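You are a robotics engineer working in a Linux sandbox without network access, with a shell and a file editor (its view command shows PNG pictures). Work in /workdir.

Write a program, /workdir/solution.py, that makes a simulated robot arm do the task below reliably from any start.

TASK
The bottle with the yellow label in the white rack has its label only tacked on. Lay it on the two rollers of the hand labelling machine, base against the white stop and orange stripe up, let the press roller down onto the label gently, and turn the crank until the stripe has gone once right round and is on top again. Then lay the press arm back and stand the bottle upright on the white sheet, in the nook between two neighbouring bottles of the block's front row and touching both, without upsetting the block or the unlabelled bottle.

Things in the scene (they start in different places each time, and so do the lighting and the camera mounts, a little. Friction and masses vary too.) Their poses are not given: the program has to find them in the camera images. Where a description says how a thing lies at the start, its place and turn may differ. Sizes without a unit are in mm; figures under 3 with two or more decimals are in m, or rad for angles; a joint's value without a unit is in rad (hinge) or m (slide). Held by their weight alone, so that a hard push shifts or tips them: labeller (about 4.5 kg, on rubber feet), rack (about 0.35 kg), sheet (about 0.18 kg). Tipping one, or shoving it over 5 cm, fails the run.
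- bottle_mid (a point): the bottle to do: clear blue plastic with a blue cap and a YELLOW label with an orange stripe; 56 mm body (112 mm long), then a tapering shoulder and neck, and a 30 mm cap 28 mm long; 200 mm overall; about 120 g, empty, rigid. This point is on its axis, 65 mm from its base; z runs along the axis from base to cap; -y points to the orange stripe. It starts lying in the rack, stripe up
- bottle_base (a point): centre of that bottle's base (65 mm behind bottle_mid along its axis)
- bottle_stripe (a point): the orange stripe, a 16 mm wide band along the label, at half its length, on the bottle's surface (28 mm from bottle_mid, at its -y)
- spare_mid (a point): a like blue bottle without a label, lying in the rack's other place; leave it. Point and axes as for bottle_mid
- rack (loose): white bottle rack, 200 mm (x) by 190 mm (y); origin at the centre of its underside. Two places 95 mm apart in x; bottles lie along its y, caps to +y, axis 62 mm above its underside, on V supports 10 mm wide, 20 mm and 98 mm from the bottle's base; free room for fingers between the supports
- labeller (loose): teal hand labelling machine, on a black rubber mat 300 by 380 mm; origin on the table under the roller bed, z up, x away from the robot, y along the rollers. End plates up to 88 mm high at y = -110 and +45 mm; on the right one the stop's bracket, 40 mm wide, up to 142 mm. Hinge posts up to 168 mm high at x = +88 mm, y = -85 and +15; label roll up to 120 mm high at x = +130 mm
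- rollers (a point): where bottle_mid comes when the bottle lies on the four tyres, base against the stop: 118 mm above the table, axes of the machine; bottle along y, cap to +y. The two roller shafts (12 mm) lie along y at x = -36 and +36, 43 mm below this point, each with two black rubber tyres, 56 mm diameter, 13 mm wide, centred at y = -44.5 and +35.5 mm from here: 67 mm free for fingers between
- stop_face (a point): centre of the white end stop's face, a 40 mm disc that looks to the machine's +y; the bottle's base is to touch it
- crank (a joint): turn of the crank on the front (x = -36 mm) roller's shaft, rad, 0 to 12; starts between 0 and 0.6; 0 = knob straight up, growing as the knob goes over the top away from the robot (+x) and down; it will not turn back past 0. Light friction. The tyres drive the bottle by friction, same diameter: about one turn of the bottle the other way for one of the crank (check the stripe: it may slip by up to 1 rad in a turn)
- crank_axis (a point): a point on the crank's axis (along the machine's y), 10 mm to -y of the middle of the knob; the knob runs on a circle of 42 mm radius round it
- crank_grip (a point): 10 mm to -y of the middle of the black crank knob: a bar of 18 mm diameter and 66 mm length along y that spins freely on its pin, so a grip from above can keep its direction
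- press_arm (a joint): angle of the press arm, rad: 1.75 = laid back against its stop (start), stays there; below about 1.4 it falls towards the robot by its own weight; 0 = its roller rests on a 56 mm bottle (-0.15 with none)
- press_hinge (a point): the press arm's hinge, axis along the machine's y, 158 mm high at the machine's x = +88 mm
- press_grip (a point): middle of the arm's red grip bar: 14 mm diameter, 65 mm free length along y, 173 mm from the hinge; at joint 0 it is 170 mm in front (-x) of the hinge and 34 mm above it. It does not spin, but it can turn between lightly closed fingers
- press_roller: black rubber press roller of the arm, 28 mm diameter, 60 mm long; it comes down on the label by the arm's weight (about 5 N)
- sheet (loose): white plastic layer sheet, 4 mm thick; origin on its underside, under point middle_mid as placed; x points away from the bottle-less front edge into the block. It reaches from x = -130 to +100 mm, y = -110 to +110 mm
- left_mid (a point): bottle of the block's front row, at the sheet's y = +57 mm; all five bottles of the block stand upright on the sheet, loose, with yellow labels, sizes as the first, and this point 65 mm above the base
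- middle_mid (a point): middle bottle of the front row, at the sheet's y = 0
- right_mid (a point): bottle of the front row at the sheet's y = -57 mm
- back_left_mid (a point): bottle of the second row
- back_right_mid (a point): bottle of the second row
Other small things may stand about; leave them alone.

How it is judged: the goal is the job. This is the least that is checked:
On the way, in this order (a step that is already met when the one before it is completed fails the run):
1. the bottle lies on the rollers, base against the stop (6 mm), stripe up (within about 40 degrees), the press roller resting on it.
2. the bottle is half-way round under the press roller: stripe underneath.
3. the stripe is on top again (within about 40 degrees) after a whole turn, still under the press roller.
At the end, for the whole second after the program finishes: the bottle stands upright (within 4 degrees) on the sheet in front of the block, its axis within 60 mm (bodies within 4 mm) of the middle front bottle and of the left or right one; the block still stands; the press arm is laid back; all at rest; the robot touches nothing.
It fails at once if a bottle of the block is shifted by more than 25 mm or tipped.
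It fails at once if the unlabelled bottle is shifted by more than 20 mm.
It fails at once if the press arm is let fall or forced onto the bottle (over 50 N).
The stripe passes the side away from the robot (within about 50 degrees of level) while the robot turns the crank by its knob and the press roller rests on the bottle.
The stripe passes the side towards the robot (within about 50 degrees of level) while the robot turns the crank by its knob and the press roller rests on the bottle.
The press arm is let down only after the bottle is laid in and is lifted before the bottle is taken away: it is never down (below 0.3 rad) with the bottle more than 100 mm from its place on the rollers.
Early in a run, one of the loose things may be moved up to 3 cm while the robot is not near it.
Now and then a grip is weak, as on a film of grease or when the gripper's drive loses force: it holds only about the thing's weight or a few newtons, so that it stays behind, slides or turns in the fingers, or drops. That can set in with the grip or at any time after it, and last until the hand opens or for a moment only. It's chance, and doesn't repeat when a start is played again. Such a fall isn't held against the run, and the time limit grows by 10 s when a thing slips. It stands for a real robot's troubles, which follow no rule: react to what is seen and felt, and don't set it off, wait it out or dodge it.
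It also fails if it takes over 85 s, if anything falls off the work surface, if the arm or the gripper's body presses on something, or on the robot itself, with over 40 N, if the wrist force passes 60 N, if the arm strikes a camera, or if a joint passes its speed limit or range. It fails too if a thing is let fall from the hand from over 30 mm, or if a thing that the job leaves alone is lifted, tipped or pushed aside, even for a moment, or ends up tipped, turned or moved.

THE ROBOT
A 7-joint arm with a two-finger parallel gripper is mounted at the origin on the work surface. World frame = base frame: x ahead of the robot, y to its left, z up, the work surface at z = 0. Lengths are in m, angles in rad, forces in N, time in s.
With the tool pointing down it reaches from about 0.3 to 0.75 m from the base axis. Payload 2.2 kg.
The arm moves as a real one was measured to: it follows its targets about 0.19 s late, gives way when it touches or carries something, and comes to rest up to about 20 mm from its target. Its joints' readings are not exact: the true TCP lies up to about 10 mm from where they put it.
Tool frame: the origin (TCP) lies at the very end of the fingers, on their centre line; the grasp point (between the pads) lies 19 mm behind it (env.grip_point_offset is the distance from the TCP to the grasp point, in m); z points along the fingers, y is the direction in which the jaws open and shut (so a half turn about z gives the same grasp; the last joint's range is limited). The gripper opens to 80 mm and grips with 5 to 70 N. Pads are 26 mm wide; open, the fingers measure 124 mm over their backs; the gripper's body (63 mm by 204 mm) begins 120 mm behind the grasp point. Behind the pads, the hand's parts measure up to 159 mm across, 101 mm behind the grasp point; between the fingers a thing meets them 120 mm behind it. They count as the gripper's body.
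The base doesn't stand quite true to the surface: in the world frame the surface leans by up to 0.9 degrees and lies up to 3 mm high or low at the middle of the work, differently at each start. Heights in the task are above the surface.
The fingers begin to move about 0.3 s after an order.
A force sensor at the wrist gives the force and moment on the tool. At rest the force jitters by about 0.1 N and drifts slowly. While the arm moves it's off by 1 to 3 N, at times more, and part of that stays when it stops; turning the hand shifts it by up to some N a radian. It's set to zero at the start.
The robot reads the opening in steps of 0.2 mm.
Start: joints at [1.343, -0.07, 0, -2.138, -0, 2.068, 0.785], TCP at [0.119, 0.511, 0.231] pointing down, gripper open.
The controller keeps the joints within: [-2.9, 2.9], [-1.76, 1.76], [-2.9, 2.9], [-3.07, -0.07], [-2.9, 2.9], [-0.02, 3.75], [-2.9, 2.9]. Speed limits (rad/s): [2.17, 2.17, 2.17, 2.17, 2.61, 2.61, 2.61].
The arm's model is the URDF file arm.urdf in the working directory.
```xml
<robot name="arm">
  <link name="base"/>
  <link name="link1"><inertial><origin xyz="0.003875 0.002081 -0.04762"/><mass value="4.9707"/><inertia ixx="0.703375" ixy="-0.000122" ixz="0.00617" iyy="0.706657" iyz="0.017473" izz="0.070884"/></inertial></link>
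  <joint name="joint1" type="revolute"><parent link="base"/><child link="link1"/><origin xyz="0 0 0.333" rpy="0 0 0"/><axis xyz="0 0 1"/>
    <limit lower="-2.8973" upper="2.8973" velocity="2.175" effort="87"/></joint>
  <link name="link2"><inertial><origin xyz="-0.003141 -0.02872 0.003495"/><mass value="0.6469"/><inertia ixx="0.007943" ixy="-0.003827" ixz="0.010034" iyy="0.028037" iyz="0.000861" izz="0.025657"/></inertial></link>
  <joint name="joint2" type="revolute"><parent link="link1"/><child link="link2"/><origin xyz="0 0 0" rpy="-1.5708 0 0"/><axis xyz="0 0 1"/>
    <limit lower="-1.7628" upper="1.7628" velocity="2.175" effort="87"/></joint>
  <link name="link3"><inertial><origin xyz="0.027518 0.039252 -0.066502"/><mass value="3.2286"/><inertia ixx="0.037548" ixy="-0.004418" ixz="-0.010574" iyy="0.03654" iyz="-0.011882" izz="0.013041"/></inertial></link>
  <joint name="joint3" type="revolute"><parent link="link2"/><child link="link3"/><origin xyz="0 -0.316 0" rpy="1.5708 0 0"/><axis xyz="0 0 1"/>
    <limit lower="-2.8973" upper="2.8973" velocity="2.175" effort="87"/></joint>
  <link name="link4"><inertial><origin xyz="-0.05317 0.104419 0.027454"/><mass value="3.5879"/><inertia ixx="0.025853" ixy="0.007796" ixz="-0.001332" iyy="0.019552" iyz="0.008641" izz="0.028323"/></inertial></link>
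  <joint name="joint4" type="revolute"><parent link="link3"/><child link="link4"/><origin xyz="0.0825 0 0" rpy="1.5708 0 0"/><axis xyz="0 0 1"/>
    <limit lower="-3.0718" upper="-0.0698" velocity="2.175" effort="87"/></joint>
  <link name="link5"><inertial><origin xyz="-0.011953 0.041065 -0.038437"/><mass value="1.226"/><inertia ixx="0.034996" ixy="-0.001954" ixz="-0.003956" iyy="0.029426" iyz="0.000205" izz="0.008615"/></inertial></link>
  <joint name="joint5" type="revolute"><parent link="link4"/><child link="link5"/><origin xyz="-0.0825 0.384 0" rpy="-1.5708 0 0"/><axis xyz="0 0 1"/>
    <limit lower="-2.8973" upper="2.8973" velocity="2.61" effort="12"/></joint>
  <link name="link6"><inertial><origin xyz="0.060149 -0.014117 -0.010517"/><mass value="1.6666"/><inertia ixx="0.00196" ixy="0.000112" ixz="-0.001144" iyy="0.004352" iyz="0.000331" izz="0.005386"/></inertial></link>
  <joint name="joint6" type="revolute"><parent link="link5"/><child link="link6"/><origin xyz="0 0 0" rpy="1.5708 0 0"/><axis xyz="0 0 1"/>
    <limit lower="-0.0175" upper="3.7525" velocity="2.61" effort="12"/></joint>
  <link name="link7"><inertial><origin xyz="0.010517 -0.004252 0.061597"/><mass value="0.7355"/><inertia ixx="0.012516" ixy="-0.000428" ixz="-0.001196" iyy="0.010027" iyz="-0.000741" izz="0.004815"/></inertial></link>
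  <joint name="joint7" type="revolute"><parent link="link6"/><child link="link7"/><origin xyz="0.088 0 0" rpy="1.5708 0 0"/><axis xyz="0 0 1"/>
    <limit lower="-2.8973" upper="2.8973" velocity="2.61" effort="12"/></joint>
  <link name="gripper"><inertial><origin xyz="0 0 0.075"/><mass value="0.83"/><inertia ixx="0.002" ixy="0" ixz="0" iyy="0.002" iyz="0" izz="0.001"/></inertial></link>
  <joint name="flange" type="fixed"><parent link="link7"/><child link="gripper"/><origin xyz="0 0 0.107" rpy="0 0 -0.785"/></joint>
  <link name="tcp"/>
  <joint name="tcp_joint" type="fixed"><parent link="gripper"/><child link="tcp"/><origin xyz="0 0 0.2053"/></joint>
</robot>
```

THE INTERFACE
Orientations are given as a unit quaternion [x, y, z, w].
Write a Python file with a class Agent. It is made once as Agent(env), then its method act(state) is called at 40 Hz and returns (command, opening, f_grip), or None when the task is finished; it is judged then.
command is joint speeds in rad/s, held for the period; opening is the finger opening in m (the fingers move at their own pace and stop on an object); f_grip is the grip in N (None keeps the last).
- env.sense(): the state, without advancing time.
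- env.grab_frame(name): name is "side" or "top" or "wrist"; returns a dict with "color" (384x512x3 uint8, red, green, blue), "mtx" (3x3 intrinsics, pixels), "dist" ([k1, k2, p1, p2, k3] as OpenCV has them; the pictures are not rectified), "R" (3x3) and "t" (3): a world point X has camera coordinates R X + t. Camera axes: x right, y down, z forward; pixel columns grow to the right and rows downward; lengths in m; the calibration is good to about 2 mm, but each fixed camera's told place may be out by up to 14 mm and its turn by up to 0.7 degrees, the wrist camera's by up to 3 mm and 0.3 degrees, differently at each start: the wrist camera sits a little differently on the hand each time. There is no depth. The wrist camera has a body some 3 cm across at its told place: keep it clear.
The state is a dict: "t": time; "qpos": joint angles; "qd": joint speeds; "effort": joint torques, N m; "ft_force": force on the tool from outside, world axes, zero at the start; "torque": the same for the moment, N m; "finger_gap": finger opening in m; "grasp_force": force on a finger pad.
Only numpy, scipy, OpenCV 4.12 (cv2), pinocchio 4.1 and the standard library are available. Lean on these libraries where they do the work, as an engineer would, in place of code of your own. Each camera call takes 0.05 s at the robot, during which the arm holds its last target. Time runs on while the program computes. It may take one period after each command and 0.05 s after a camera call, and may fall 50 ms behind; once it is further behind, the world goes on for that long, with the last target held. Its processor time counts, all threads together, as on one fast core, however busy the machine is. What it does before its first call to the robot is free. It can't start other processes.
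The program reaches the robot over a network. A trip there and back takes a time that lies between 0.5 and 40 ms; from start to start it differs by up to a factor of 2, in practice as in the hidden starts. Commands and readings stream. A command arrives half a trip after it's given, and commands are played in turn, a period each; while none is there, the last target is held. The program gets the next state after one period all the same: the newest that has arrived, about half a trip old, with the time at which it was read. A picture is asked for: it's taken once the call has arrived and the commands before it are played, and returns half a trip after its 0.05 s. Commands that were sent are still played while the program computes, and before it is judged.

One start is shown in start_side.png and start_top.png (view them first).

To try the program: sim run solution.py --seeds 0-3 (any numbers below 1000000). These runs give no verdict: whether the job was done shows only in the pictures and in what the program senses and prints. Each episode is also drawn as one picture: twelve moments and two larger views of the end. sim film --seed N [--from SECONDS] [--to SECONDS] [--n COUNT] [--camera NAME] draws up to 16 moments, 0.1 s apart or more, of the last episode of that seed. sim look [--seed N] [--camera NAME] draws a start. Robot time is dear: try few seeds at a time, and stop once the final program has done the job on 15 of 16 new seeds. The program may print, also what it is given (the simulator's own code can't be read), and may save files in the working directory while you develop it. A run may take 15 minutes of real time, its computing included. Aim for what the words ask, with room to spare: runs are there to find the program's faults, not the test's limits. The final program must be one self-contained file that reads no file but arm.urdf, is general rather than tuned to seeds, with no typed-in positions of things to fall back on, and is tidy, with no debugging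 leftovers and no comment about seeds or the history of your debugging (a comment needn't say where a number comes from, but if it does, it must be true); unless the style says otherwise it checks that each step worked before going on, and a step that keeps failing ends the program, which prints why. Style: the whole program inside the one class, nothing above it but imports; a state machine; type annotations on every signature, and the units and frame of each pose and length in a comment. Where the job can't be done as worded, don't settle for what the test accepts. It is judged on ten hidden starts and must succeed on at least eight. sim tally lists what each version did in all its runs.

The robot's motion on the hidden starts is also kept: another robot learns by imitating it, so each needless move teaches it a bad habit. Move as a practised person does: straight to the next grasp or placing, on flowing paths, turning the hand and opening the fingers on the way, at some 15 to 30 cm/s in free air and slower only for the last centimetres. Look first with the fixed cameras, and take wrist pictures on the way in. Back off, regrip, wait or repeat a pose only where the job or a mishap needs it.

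View /workdir/start_side.png

View /workdir/start_top.png

```bash
cd /workdir; ls -la; sim --help; sim run --help; sim look --help; sim film --help; nproc; python3 -V; cat arm.urdf | head -5
```

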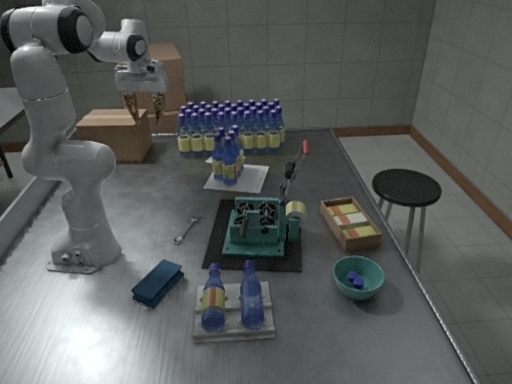

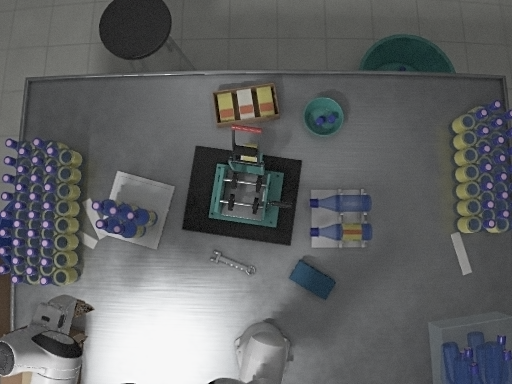

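```text
total 548
drwxr-xr-x  3 agent agent   4096 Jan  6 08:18 .
drwxr-xr-x 23 root  root    4096 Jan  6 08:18 ..
-rw-r--r--  1 agent agent   3568 Jan  1  1970 arm.urdf
drwxr-xr-x  2 agent agent   4096 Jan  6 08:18 pics
-rw-r--r--  1 agent agent 261955 Jan  1  1970 start_side.png
-rw-r--r--  1 agent agent 279544 Jan  1  1970 start_top.png
usage: sim [-h] {run,look,film,tally} ...

positional arguments:
  {run,look,film,tally}

options:
  -h, --help            show this help message and exit
usage: sim run [-h] [--seeds SEEDS] [--film] program

positional arguments:
  program

options:
  -h, --help     show this help message and exit
  --seeds SEEDS
  --film
usage: sim look [-h] [--seed SEED] [--camera CAMERA]

options:
  -h, --help       show this help message and exit
  --seed SEED
  --camera CAMERA
usage: sim film [-h] [--seed SEED] [--from START] [--to STOP] [--n N]
                [--camera CAMERA]

options:
  -h, --help       show this help message and exit
  --seed SEED
  --from START
  --to STOP
  --n N
  --camera CAMERA
4
Python 3.13.15
<robot name="arm">
  <link name="base"/>
  <link name="link1"><inertial><origin xyz="0.003875 0.002081 -0.04762"/><mass value="4.9707"/><inertia ixx="0.703375" ixy="-0.000122" ixz="0.00617" iyy="0.706657" iyz="0.017473" izz="0.070884"/></inertial></link>
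  <joint name="joint1" type="revolute"><parent link="base"/><child link="link1"/><origin xyz="0 0 0.333" rpy="0 0 0"/><axis xyz="0 0 1"/>
    <limit lower="-2.8973" upper="2.8973" velocity="2.175" effort="87"/></joint>
```

```bash
cd /workdir; sim look --seed 1; sim look --seed 2 --camera top; sim look --seed 1 --camera wrist; ls -la pics; sim tally; python3 -c "
import cv2, scipy, pinocchio; print(cv2.__version__)
try:
  import matplotlib; print('mpl')
except Exception as e: print(e)"; pip list 2>/dev/null
```

```text
picture: /workdir/pics/look_1.png
picture: /workdir/pics/look_2.png
picture: /workdir/pics/look_3.png
total 816
drwxr-xr-x 2 agent agent   4096 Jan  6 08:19 .
drwxr-xr-x 3 agent agent   4096 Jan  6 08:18 ..
-rw-r--r-- 1 agent agent 260113 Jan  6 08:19 look_1.png
-rw-r--r-- 1 agent agent 284898 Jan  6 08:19 look_2.png
-rw-r--r-- 1 agent agent 276221 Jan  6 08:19 look_3.png
no runs yet
4.12.0
No module named 'matplotlib'
```

View /workdir/pics/look_1.png

View /workdir/pics/look_2.png

View /workdir/pics/look_3.png

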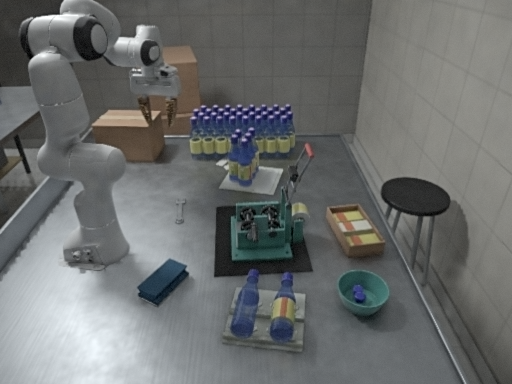

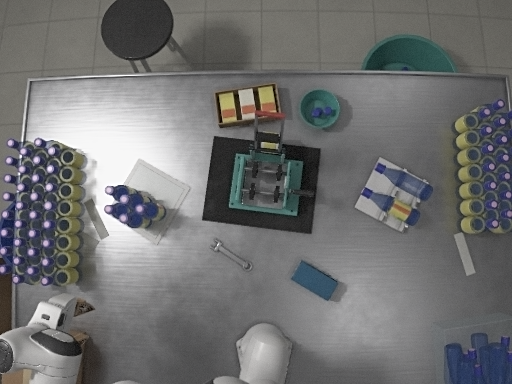

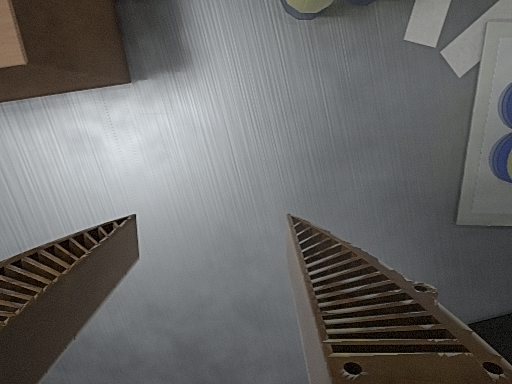

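```bash
mkdir -p /workdir/dev /workdir/data; cd /workdir; cat > dev/grab.py <<'E'
import pickle, os, numpy as np, glob
class Agent:
    def __init__(self, env):
        self.env=env
        print([a for a in dir(env) if not a.startswith('_')], env.grip_point_offset, os.getcwd())
    def act(self, s):
        d={n:self.env.grab_frame(n) for n in ('top','side','wrist')}
        d['top2']=self.env.grab_frame('top')
        d['s']=s
        k=len(glob.glob('data/start_*.pkl'))
        pickle.dump(d,open(f'data/start_{k}_{os.getpid()}.pkl','wb'))
        print(k,s)
        for n in ('top','side','wrist'):
            f=d[n]; print(n,f.keys(),np.round(f['mtx'],1).tolist(),f['dist'],np.round(-f['R'].T@f['t'],3),np.round(f['R'],3).tolist())
        return None
E
time sim run dev/grab.py --seeds 0-1; ls data pics
```

```text
seed 0: ran (1.51 s)
  peaks (forces smoothed over 0.04 s; joint_speed as a share of its limit): {'wrist_N': 0.03, 'joint_speed': 0.0}
  printed:
    ['Unreachable', 'grab_frame', 'grip_point_offset', 'sense'] 0.0189 /workdir
    1 {'t': 0.0, 'qpos': array([ 1.34297382e+00, -6.55170928e-02,  4.97388428e-05, -2.13860312e+00,
           -2.40640894e-07,  2.06765956e+00,  7.85049055e-01]), 'qd': array([-0.0008267 , -0.0001414 , -0.00056697,  0.00014939,  0.0006239 ,
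            0.00133119,  0.00017326]), 'effort': array([ -0.06771423, -28.8287929 ,  -0.12938942,  23.1273878 ,
             0.56257171,   2.51865305,   0.08042653]), 'ft_force': array([0., 0., 0.]), 'torque': array([-0.00296131, -0.00191549, -0.00445429]), 'grasp_force': 0.0, 'finger_gap': 0.080522}
    top dict_keys(['color', 'mtx', 'dist', 'R', 't']) [[384.2, 0.0, 258.4], [0.0, 384.2, 189.4], [0.0, 0.0, 1.0]] [-0.12188058  0.          0.          0.          0.        ] [ 0.388 -0.023  1.349] [[0.005, -1.0, -0.009], [-0.994, -0.004, -0.112], [0.112, 0.01, -0.994]]
    side dict_keys(['color', 'mtx', 'dist', 'R', 't']) [[385.7, 0.0, 259.5], [0.0, 385.7, 195.1], [0.0, 0.0, 1.0]] [-0.03772112  0.          0.          0.          0.        ] [ 0.466 -0.986  0.814] [[0.998, -0.06, -0.019], [-0.048, -0.534, -0.844], [0.04, 0.844, -0.535]]
    wrist dict_keys(['color', 'mtx', 'dist', 'R', 't']) [[359.7, 0.0, 258.0], [0.0, 359.7, 191.4], [0.0, 0.0, 1.0]] [0.00109021 0.         0.         0.         0.        ] [0.155 0.57  0.413] [[0.974, -0.226, 0.0], [-0.22, -0.948, 0.23], [-0.052, -0.224, -0.973]]
seed 1: ran (1.52 s)
  peaks (forces smoothed over 0.04 s; joint_speed as a share of its limit): {'wrist_N': 0.03, 'joint_speed': 0.0}
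  printed:
    ['Unreachable', 'grab_frame', 'grip_point_offset', 'sense'] 0.0189 /workdir
    0 {'t': 0.0, 'qpos': array([ 1.34300562e+00, -6.54587194e-02,  5.82364139e-06, -2.13862615e+00,
            8.87328481e-06,  2.06775015e+00,  7.84986731e-01]), 'qd': array([-0.00076838, -0.000224  ,  0.00114481,  0.00057497,  0.00039596,
           -0.00014125,  0.0005191 ]), 'effort': array([ -0.35426824, -28.51298147,  -0.42550704,  23.22188154,
             0.56896992,   2.54945506,   0.08061612]), 'ft_force': array([0., 0., 0.]), 'torque': array([ 0.00439554, -0.01005678,  0.0029754 ]), 'grasp_force': 0.0, 'finger_gap': 0.080522}
    top dict_keys(['color', 'mtx', 'dist', 'R', 't']) [[384.2, 0.0, 258.4], [0.0, 384.2, 189.4], [0.0, 0.0, 1.0]] [-0.12188058  0.          0.          0.          0.        ] [0.393 0.014 1.323] [[0.015, -1.0, 0.021], [-0.994, -0.017, -0.104], [0.105, -0.019, -0.994]]
    side dict_keys(['color', 'mtx', 'dist', 'R', 't']) [[385.7, 0.0, 259.5], [0.0, 385.7, 195.1], [0.0, 0.0, 1.0]] [-0.03772112  0.          0.          0.          0.        ] [ 0.492 -0.982  0.817] [[0.999, -0.026, -0.022], [-0.033, -0.534, -0.845], [0.011, 0.845, -0.535]]
    wrist dict_keys(['color', 'mtx', 'dist', 'R', 't']) [[359.7, 0.0, 258.0], [0.0, 359.7, 191.4], [0.0, 0.0, 1.0]] [0.00109021 0.         0.         0.         0.        ] [0.155 0.57  0.413] [[0.974, -0.226, 0.0], [-0.22, -0.948, 0.23], [-0.052, -0.224, -0.973]]
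2 run
data:
start_0_1071.pkl
start_1_1072.pkl

pics:
look_1.png
look_2.png
look_3.png

real	0m7.577s
user	0m0.045s
sys	0m0.002s
```

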